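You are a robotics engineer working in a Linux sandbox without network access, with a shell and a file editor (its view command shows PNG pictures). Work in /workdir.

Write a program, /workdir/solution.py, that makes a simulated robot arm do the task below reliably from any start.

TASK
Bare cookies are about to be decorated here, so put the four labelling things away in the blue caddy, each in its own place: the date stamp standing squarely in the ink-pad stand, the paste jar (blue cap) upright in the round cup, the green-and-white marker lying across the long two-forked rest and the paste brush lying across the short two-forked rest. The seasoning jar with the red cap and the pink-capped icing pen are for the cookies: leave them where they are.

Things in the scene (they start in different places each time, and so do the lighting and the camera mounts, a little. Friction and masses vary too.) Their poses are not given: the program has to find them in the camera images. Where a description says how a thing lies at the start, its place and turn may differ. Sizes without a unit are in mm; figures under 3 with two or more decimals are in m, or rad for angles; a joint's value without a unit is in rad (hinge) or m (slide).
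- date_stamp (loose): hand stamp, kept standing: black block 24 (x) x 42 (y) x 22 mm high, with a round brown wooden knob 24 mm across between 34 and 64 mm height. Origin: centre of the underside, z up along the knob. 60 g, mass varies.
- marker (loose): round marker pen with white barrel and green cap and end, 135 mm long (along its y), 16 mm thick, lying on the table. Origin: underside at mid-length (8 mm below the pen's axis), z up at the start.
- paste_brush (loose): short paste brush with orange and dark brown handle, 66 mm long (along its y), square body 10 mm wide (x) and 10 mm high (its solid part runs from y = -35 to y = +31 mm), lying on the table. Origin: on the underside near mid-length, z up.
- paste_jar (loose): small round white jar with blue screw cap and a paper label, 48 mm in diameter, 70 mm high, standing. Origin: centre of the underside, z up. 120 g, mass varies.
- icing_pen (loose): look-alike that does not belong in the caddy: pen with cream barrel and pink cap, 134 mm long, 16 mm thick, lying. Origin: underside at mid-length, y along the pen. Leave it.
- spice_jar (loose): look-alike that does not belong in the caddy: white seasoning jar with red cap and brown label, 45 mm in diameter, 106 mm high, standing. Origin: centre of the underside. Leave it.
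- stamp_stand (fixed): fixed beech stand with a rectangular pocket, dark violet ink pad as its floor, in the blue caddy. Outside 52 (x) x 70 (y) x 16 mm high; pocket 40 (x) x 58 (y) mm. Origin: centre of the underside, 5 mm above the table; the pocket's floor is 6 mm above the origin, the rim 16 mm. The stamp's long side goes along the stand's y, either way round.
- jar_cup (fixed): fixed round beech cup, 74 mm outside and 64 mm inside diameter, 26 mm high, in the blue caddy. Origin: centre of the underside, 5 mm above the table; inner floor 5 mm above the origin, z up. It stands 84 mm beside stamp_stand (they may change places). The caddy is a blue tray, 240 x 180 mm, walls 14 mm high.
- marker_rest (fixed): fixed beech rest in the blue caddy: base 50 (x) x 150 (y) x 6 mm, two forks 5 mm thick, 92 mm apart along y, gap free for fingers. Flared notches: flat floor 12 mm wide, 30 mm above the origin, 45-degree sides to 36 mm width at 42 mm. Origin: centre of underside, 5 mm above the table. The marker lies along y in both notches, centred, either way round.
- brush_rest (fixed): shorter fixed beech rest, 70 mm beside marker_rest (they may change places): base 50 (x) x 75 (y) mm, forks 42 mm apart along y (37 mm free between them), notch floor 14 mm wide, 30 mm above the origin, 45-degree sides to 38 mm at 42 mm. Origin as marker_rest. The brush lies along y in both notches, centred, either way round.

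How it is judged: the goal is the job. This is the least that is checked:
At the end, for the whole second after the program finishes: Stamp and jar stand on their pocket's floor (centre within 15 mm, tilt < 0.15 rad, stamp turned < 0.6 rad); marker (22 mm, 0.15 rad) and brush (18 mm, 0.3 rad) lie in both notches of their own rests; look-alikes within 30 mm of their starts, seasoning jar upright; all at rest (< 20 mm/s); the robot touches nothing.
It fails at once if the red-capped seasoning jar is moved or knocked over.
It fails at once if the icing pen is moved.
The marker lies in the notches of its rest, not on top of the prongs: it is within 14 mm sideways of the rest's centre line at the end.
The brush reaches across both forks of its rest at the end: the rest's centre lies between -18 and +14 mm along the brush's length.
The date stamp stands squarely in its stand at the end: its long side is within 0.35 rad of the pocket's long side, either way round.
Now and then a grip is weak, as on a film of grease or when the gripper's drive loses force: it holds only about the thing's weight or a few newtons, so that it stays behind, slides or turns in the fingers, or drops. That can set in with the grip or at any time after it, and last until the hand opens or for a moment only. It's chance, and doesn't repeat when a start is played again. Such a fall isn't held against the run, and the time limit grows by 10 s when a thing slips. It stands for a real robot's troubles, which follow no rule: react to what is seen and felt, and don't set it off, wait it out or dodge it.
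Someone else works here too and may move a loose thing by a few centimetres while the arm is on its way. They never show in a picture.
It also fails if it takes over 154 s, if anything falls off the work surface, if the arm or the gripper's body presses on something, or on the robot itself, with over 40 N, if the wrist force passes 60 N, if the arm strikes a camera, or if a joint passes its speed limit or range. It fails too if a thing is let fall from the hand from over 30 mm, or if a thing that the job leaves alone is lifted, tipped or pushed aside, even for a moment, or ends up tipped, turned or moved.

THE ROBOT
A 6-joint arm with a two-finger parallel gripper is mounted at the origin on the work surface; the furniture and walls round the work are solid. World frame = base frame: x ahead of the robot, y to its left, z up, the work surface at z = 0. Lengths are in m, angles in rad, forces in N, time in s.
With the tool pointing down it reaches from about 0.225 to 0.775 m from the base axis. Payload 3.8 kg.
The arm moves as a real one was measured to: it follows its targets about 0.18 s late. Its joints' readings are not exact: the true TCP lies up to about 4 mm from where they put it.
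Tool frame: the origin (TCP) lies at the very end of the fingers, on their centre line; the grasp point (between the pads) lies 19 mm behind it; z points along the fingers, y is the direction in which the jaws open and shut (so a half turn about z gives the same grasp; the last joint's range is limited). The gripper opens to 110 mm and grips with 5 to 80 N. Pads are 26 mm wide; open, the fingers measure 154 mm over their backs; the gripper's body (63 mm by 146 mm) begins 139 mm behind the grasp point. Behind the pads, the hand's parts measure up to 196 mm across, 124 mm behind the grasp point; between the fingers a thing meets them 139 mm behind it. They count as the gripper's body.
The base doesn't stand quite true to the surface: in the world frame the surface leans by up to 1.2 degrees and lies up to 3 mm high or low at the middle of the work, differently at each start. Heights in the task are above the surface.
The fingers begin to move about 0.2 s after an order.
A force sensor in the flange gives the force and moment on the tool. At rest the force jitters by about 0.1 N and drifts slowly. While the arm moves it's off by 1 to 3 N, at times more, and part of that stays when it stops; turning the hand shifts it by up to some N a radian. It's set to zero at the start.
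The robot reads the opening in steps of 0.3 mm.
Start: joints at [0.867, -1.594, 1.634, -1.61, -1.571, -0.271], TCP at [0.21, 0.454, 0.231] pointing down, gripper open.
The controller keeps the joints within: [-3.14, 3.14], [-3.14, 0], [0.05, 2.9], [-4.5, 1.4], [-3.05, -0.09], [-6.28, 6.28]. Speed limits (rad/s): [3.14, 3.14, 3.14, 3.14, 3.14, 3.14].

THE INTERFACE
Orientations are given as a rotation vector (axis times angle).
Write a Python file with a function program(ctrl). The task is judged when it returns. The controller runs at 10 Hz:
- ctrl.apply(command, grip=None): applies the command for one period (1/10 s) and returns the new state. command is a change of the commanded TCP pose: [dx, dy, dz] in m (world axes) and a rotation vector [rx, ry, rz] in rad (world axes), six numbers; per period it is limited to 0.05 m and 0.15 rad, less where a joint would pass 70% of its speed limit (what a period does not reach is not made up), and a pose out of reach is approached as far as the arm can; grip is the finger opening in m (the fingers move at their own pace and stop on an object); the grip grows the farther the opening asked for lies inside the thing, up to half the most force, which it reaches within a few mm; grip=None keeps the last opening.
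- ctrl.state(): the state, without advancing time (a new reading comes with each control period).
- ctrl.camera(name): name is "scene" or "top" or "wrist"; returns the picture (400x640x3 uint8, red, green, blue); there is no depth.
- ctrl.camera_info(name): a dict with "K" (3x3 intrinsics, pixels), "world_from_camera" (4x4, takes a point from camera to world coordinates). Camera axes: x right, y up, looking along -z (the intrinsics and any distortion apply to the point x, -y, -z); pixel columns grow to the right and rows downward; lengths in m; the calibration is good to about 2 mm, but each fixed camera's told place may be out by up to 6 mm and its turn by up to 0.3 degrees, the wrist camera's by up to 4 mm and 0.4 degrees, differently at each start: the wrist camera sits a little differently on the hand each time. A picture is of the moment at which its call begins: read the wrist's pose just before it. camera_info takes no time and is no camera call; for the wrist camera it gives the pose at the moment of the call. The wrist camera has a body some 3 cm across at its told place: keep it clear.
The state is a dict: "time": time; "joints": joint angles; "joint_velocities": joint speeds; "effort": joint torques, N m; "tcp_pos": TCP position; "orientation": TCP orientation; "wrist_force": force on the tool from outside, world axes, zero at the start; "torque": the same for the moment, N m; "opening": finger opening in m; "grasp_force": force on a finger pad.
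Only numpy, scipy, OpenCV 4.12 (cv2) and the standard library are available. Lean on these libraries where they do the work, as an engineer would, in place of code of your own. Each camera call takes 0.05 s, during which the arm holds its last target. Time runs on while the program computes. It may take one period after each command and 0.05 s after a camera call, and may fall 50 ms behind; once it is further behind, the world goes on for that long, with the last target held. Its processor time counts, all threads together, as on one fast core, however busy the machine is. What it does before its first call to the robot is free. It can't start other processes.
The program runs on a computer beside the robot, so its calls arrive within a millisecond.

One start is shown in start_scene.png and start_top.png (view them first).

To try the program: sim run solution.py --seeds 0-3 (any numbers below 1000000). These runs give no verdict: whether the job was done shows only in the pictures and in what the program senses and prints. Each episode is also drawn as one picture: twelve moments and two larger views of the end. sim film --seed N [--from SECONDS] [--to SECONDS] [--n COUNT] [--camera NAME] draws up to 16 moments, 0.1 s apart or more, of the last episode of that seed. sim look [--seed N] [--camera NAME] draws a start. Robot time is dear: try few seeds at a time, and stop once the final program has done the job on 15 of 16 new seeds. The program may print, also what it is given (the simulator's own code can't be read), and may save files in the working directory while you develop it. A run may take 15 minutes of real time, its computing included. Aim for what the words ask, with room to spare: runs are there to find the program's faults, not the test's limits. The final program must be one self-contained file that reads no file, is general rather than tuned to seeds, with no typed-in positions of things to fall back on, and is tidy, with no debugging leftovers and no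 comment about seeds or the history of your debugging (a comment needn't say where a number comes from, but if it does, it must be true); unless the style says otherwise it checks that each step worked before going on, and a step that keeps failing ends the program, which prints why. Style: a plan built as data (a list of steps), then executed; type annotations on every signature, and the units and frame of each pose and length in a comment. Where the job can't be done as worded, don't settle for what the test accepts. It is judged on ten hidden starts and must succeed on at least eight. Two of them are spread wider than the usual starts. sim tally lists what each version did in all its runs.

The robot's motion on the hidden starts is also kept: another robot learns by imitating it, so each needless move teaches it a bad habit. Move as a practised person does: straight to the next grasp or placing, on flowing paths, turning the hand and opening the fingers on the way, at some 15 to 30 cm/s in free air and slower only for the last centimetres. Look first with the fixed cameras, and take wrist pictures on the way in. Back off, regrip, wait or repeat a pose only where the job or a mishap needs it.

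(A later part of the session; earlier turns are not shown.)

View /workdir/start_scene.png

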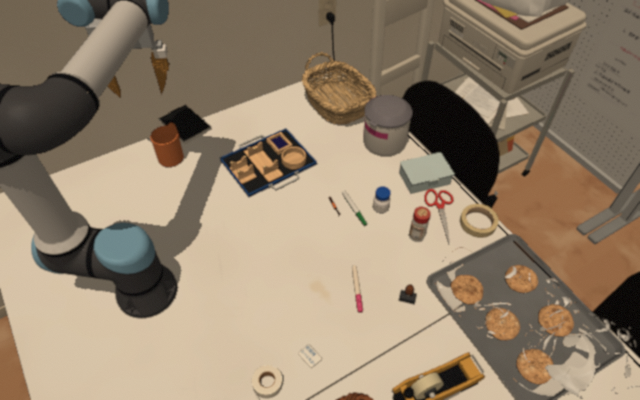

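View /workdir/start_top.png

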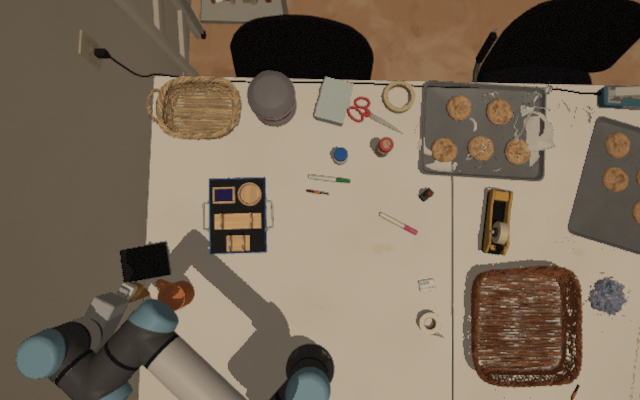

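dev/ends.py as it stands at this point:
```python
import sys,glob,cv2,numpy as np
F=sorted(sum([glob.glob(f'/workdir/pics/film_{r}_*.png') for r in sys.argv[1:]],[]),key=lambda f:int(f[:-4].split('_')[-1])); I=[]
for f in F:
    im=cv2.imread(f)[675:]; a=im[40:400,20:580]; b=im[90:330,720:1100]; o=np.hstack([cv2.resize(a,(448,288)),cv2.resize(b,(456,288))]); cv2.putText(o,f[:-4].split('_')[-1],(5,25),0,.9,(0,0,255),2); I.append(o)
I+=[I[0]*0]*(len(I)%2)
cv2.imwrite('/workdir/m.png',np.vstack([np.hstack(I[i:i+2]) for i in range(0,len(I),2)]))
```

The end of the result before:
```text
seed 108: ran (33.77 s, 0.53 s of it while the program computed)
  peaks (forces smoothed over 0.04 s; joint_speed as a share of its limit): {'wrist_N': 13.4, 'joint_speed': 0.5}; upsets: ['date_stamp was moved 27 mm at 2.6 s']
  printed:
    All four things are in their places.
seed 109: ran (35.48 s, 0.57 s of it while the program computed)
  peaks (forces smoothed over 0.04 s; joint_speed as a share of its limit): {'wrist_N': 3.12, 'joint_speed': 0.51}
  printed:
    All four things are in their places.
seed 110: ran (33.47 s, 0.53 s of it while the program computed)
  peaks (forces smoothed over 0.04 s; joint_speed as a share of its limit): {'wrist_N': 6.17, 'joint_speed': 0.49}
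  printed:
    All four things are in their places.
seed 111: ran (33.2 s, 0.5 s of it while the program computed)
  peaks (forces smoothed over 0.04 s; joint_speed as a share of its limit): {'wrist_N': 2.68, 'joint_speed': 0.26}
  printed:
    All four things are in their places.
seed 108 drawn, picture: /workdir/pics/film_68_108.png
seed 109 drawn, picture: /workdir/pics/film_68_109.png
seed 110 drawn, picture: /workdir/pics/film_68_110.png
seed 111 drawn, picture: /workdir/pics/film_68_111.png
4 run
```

```bash
cd /workdir; sim run solution.py --seeds 112-115
```

```text
seed 112: ran (34.13 s, 0.82 s of it while the program computed)
  peaks (forces smoothed over 0.04 s; joint_speed as a share of its limit): {'wrist_N': 2.48, 'joint_speed': 0.38}
  printed:
    All four things are in their places.
seed 113: ran (32.27 s, 0.62 s of it while the program computed)
  peaks (forces smoothed over 0.04 s; joint_speed as a share of its limit): {'wrist_N': 2.28, 'joint_speed': 0.23}
  printed:
    All four things are in their places.
seed 114: ran (30.12 s, 0.28 s of it while the program computed)
  peaks (forces smoothed over 0.04 s; joint_speed as a share of its limit): {'wrist_N': 2.49, 'joint_speed': 0.38}
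  printed:
    All four things are in their places.
seed 115: ran (35.78 s, 0.43 s of it while the program computed)
  peaks (forces smoothed over 0.04 s; joint_speed as a share of its limit): {'wrist_N': 2.49, 'joint_speed': 0.49}
  printed:
    All four things are in their places.
seed 112 drawn, picture: /workdir/pics/film_72_112.png
seed 113 drawn, picture: /workdir/pics/film_72_113.png
seed 114 drawn, picture: /workdir/pics/film_72_114.png
seed 115 drawn, picture: /workdir/pics/film_72_115.png
4 run
```

```bash
cd /workdir/dev && python3 ends.py 68 72
```

View /workdir/m.png

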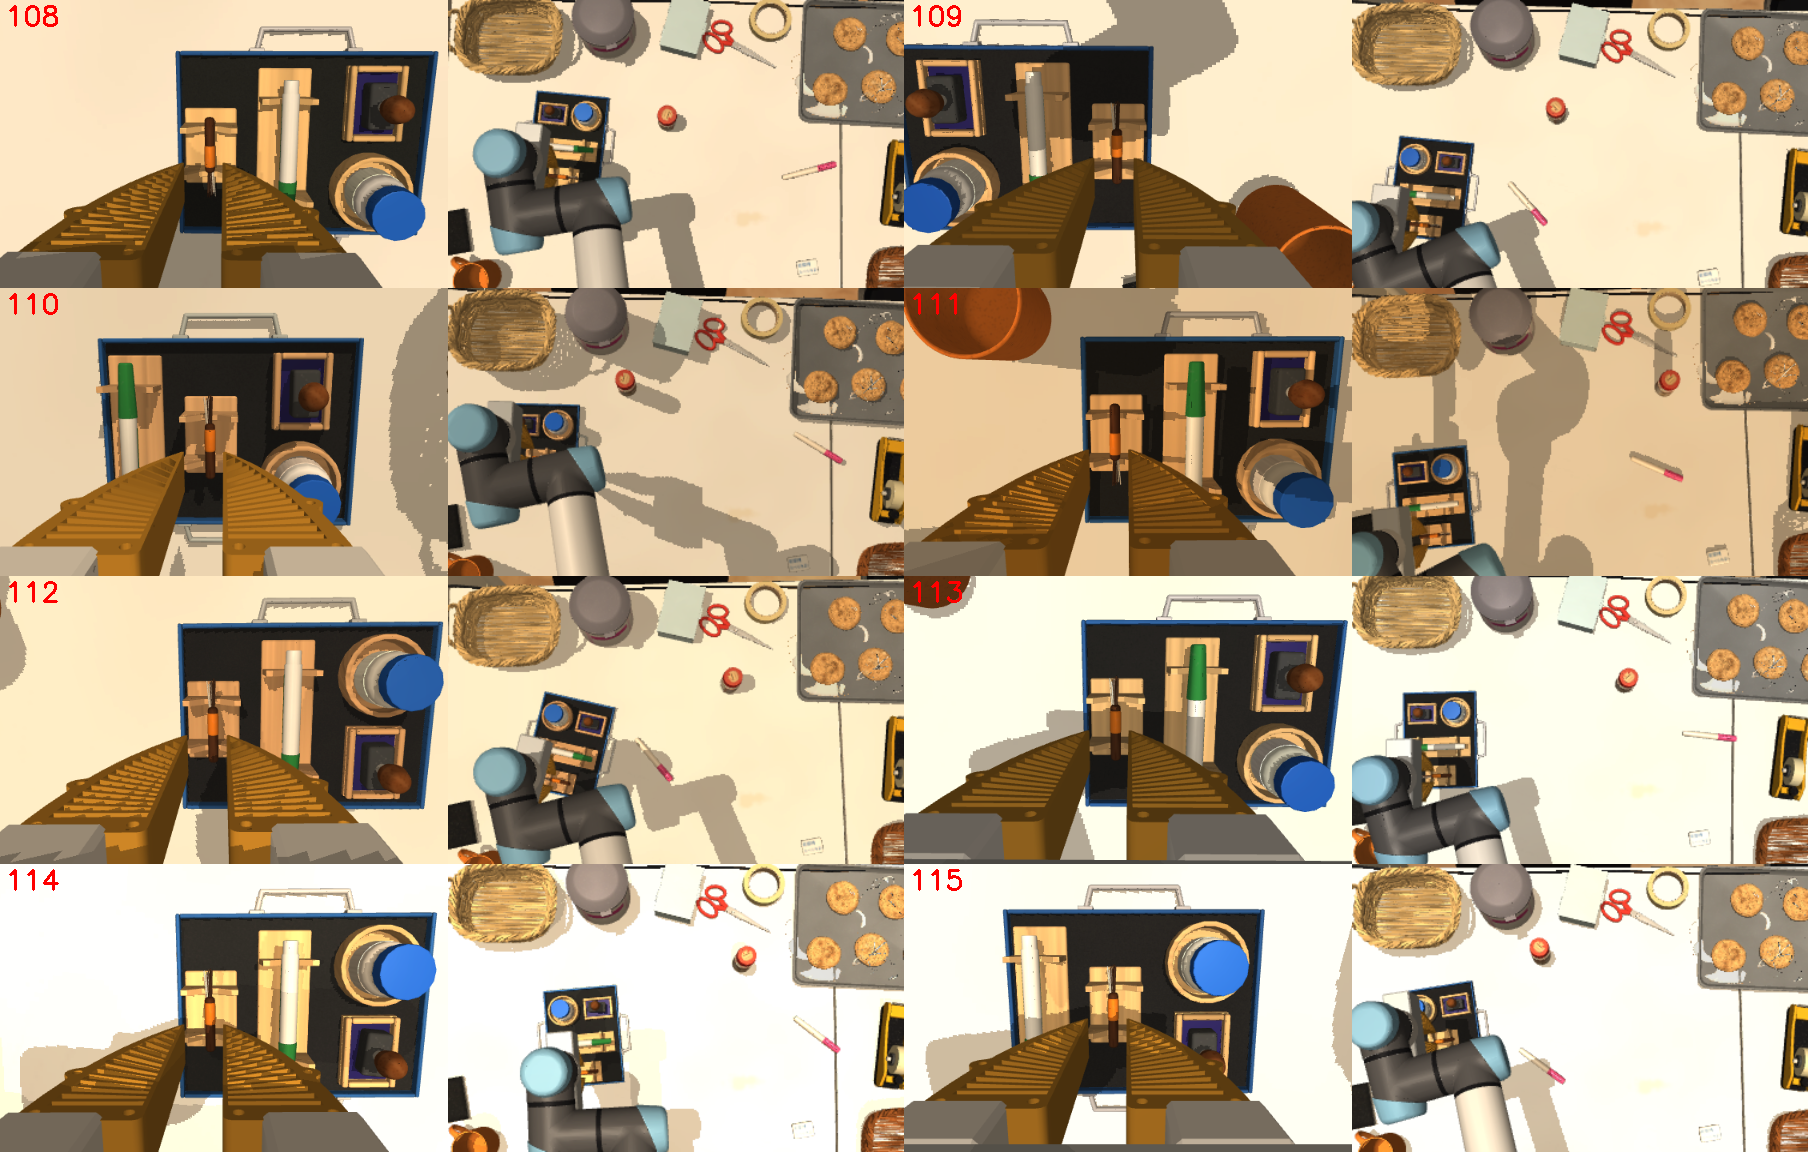

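```bash
cd /workdir; sim run solution.py --seeds 116-119
```

```text
seed 116: ran (35.53 s, 0.57 s of it while the program computed)
  peaks (forces smoothed over 0.04 s; joint_speed as a share of its limit): {'wrist_N': 2.6, 'joint_speed': 0.49}
  printed:
    All four things are in their places.
seed 117: ran (39.23 s, 0.48 s of it while the program computed)
  peaks (forces smoothed over 0.04 s; joint_speed as a share of its limit): {'wrist_N': 2.43, 'joint_speed': 0.46}; upsets: ['date_stamp was moved 29 mm at 9.8 s']
  printed:
    At 14.5 s the date stamp had slid down by 7 mm.
    At 28.3 s the paste brush slipped out of the fingers.
    All four things are in their places.
seed 118: ran (34.38 s, 0.62 s of it while the program computed)
  peaks (forces smoothed over 0.04 s; joint_speed as a share of its limit): {'wrist_N': 2.74, 'joint_speed': 0.49}; upsets: ['date_stamp was moved 15 mm at 2.9 s']
  printed:
    All four things are in their places.
seed 119: ran (34.33 s, 1.02 s of it while the program computed)
  peaks (forces smoothed over 0.04 s; joint_speed as a share of its limit): {'wrist_N': 2.44, 'joint_speed': 0.49}; upsets: ['date_stamp was moved 27 mm at 5.3 s']
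  printed:
    All four things are in their places.
seed 116 drawn, picture: /workdir/pics/film_76_116.png
seed 117 drawn, picture: /workdir/pics/film_76_117.png
seed 118 drawn, picture: /workdir/pics/film_76_118.png
seed 119 drawn, picture: /workdir/pics/film_76_119.png
4 run
```

```bash
cd /workdir; sim film --seed 117 --from 26.8 --to 34.3 --n 16 --camera wrist
```

View /workdir/pics/part_5_117.png

```text
picture: /workdir/pics/part_5_117.png
```

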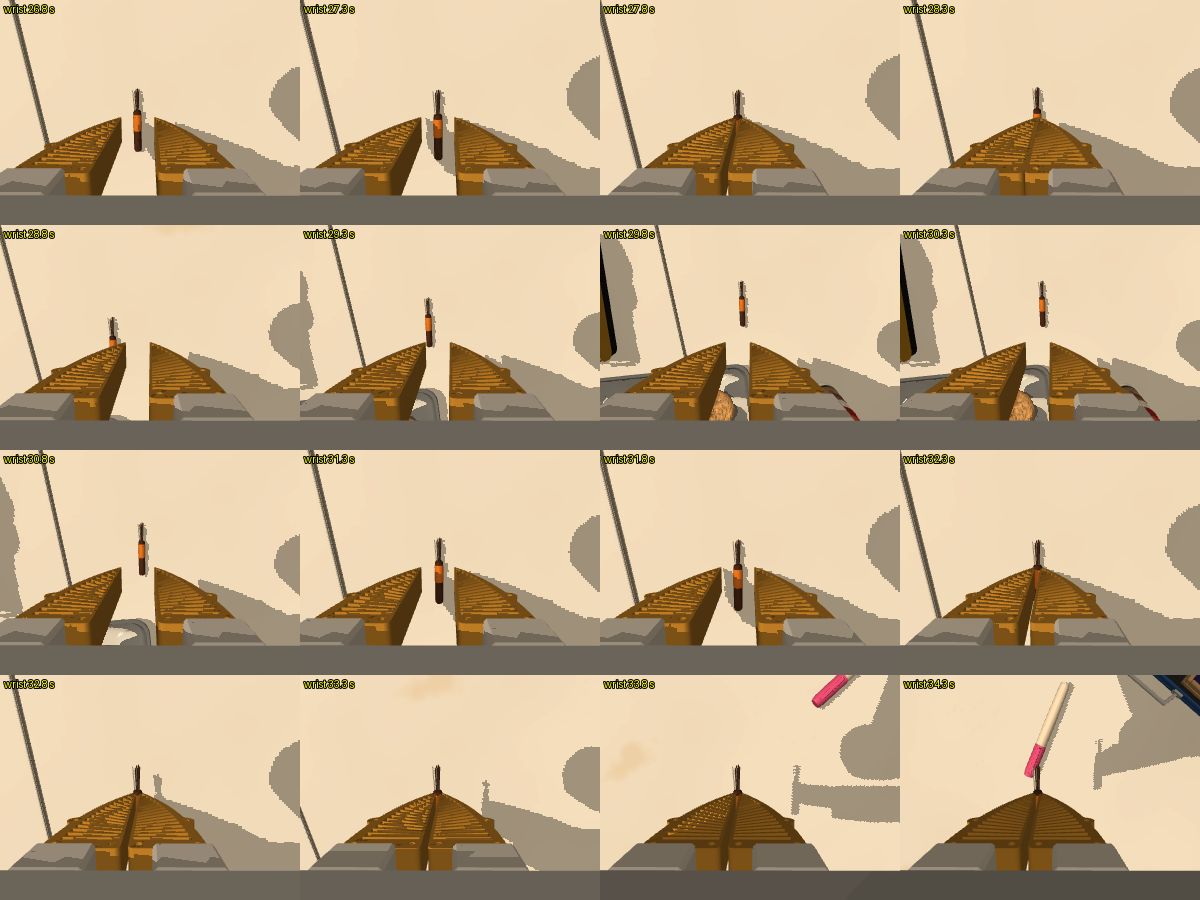

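```bash
cd /workdir; sim film --seed 117 --from 27.5 --to 28.0 --n 6 --camera wrist; sim film --seed 117 --from 31.9 --to 32.4 --n 6 --camera wrist; python3 -c "
import cv2,numpy as np
a,b=[cv2.imread(f'pics/part_{k}_117.png') for k in (6,7)]
print(a.shape)
def cells(a):
    w=a.shape[1]//3; h=a.shape[0]//2
    return np.hstack([cv2.resize(a[r*h+100:r*h+290,c*w+135:c*w+235],None,fx=3,fy=3,interpolation=cv2.INTER_CUBIC) for r in range(2) for c in range(3)])
cv2.imwrite('m.png',np.vstack([cells(a),cells(b)]))"
```

View /workdir/m.png

```text
picture: /workdir/pics/part_6_117.png
picture: /workdir/pics/part_7_117.png
(600, 1200, 3)
```

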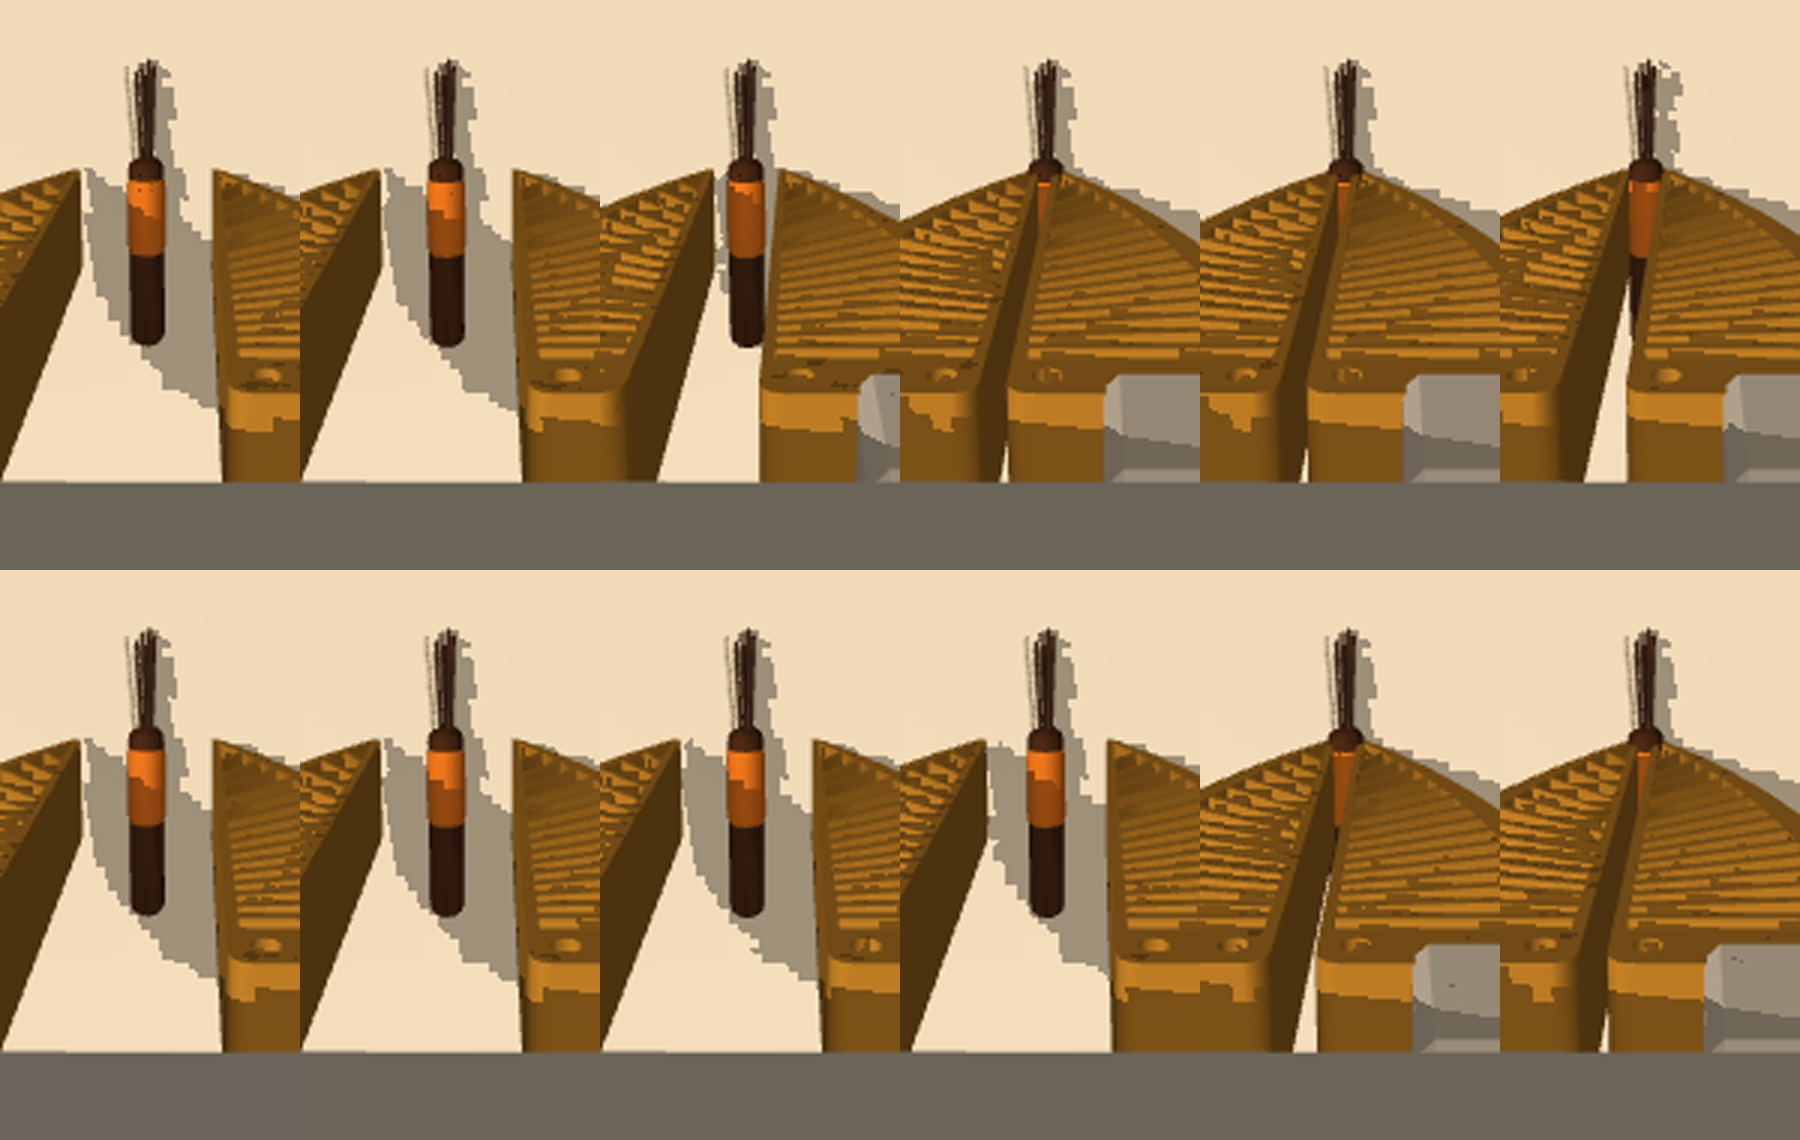

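```bash
cd /workdir; sim run solution.py --seeds 120-123
```

```text
seed 120: ran (32.13 s, 0.58 s of it while the program computed)
  peaks (forces smoothed over 0.04 s; joint_speed as a share of its limit): {'wrist_N': 2.67, 'joint_speed': 0.51}
  printed:
    All four things are in their places.
seed 121: ran (32.12 s, 0.57 s of it while the program computed)
  peaks (forces smoothed over 0.04 s; joint_speed as a share of its limit): {'wrist_N': 2.85, 'joint_speed': 0.45}; upsets: ['date_stamp was moved 15 mm at 3.4 s']
  printed:
    All four things are in their places.
seed 122: ran (33.39 s, 0.79 s of it while the program computed)
  peaks (forces smoothed over 0.04 s; joint_speed as a share of its limit): {'wrist_N': 2.24, 'joint_speed': 0.3}; upsets: ['date_stamp was moved 25 mm at 3.2 s']
  printed:
    All four things are in their places.
seed 123: ran (33.22 s, 0.42 s of it while the program computed)
  peaks (forces smoothed over 0.04 s; joint_speed as a share of its limit): {'wrist_N': 2.28, 'joint_speed': 0.44}; upsets: ['date_stamp was moved 18 mm at 2.7 s']
  printed:
    All four things are in their places.
seed 120 drawn, picture: /workdir/pics/film_80_120.png
seed 121 drawn, picture: /workdir/pics/film_80_121.png
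seed 122 drawn, picture: /workdir/pics/film_80_122.png
seed 123 drawn, picture: /workdir/pics/film_80_123.png
4 run
```

```bash
cd /workdir/dev && python3 ends.py 76 80; cd ..; sim tally | tail -8; grep -n -i "seed\|debug\|TODO" solution.py; grep -n "^import\|^from\|open(" solution.py
```

View /workdir/m.png

```text
version 12, dev/recorded.py: 1 runs, on seeds 20; peak wrist force 64 N, highest fall 1 mm, largest shift of a thing to be left alone 0 mm
version 13, dev/recorded.py: 3 runs, on seeds 20,535,554; peak wrist force 18 N, highest fall 1 mm, largest shift of a thing to be left alone 0 mm
version 14, dev/recorded.py: 1 runs, on seeds 21; peak wrist force 2 N, highest fall 62 mm, largest shift of a thing to be left alone 0 mm
version 15, solution.py: 8 runs, on seeds 100-107; peak wrist force 15 N, highest fall 3 mm, largest shift of a thing to be left alone 0 mm
version 16, dev/recorded.py: 1 runs, on seeds 106; peak wrist force 11 N, highest fall 1 mm, largest shift of a thing to be left alone 0 mm
version 17, dev/recorded.py: 1 runs, on seeds 106; peak wrist force 6 N, highest fall 1 mm, largest shift of a thing to be left alone 0 mm
version 18, dev/recorded.py: 1 runs, on seeds 106; peak wrist force 13 N, highest fall 0 mm, largest shift of a thing to be left alone 0 mm
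version 19, solution.py as it stands: 16 runs, on seeds 108-123; peak wrist force 13 N, highest fall 2 mm, largest shift of a thing to be left alone 0 mm
17:from __future__ import annotations
19:from collections import Counter
20:from dataclasses import dataclass, replace
21:from typing import Any, Callable, Iterator, Protocol
23:import cv2
24:import numpy as np
25:from scipy.optimize import least_squares
26:from scipy.spatial.transform import Rotation
```

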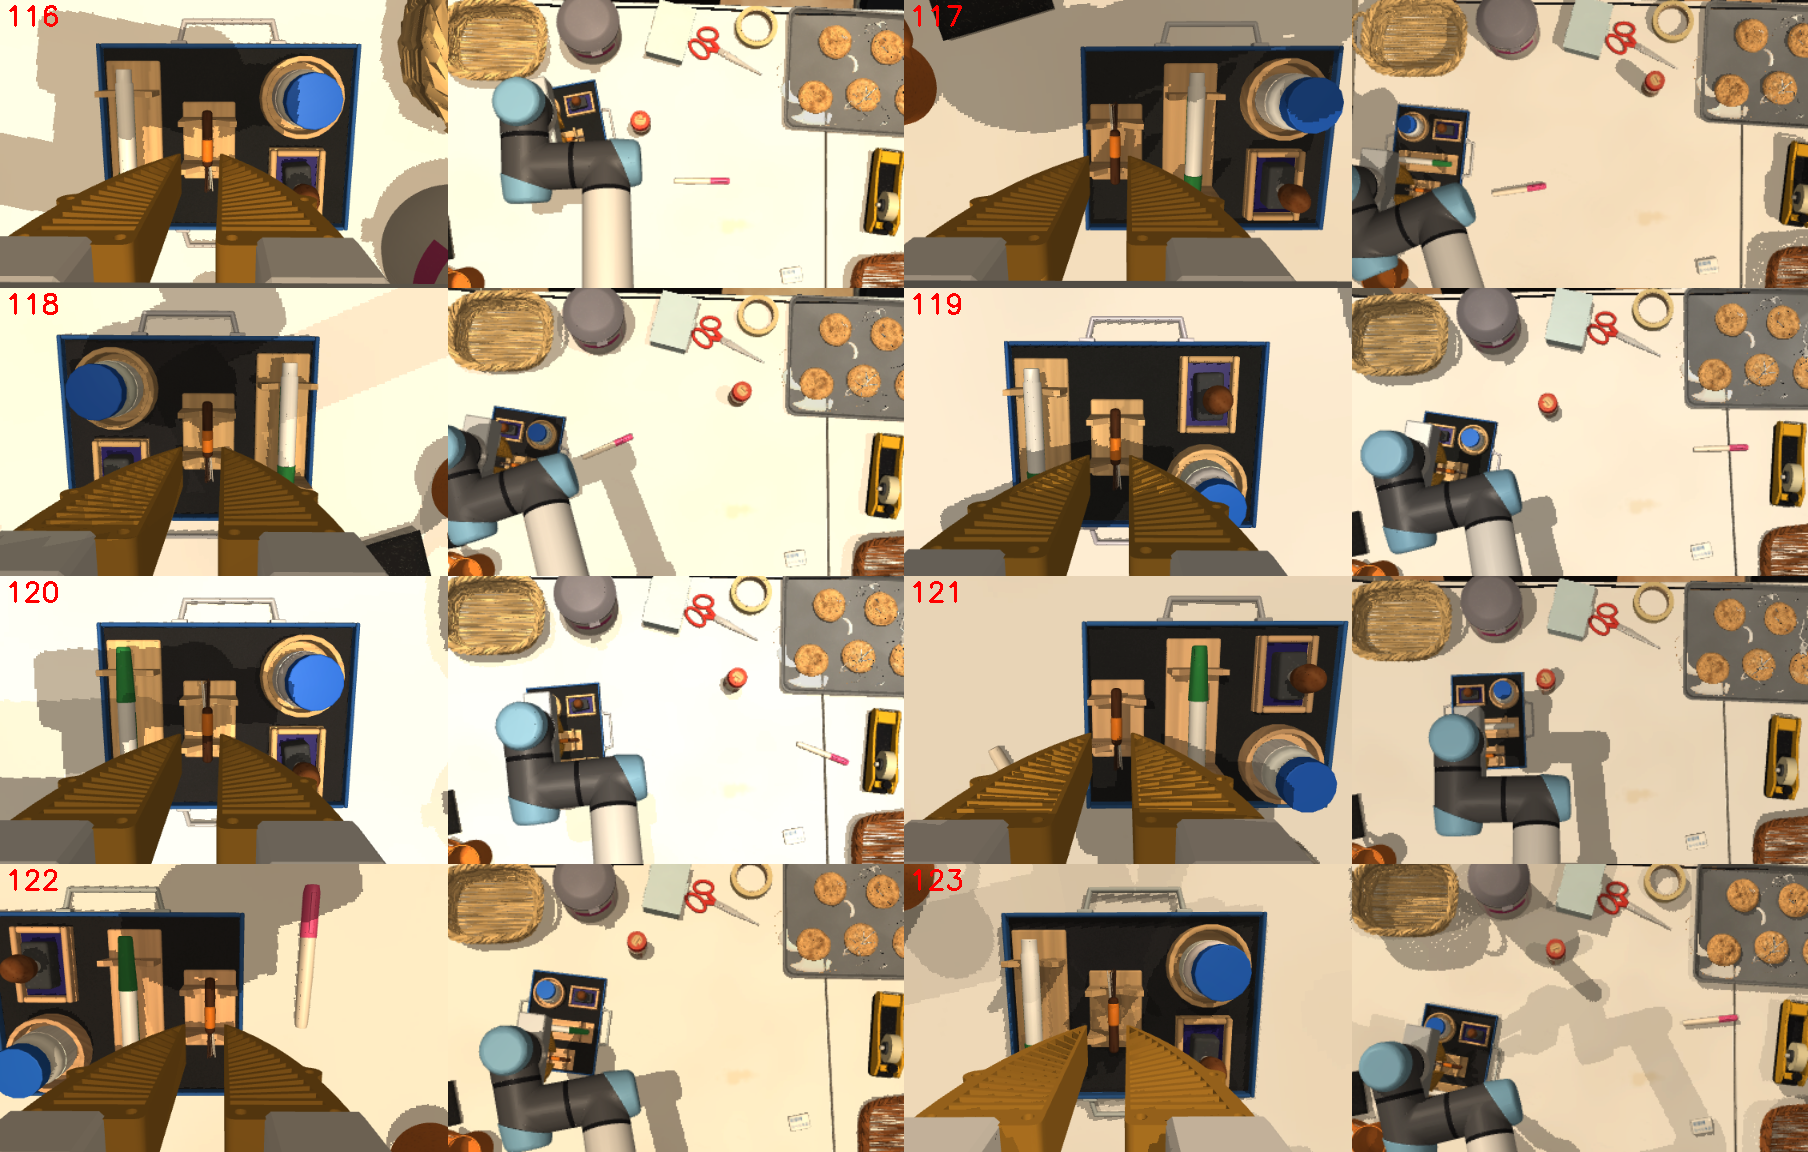

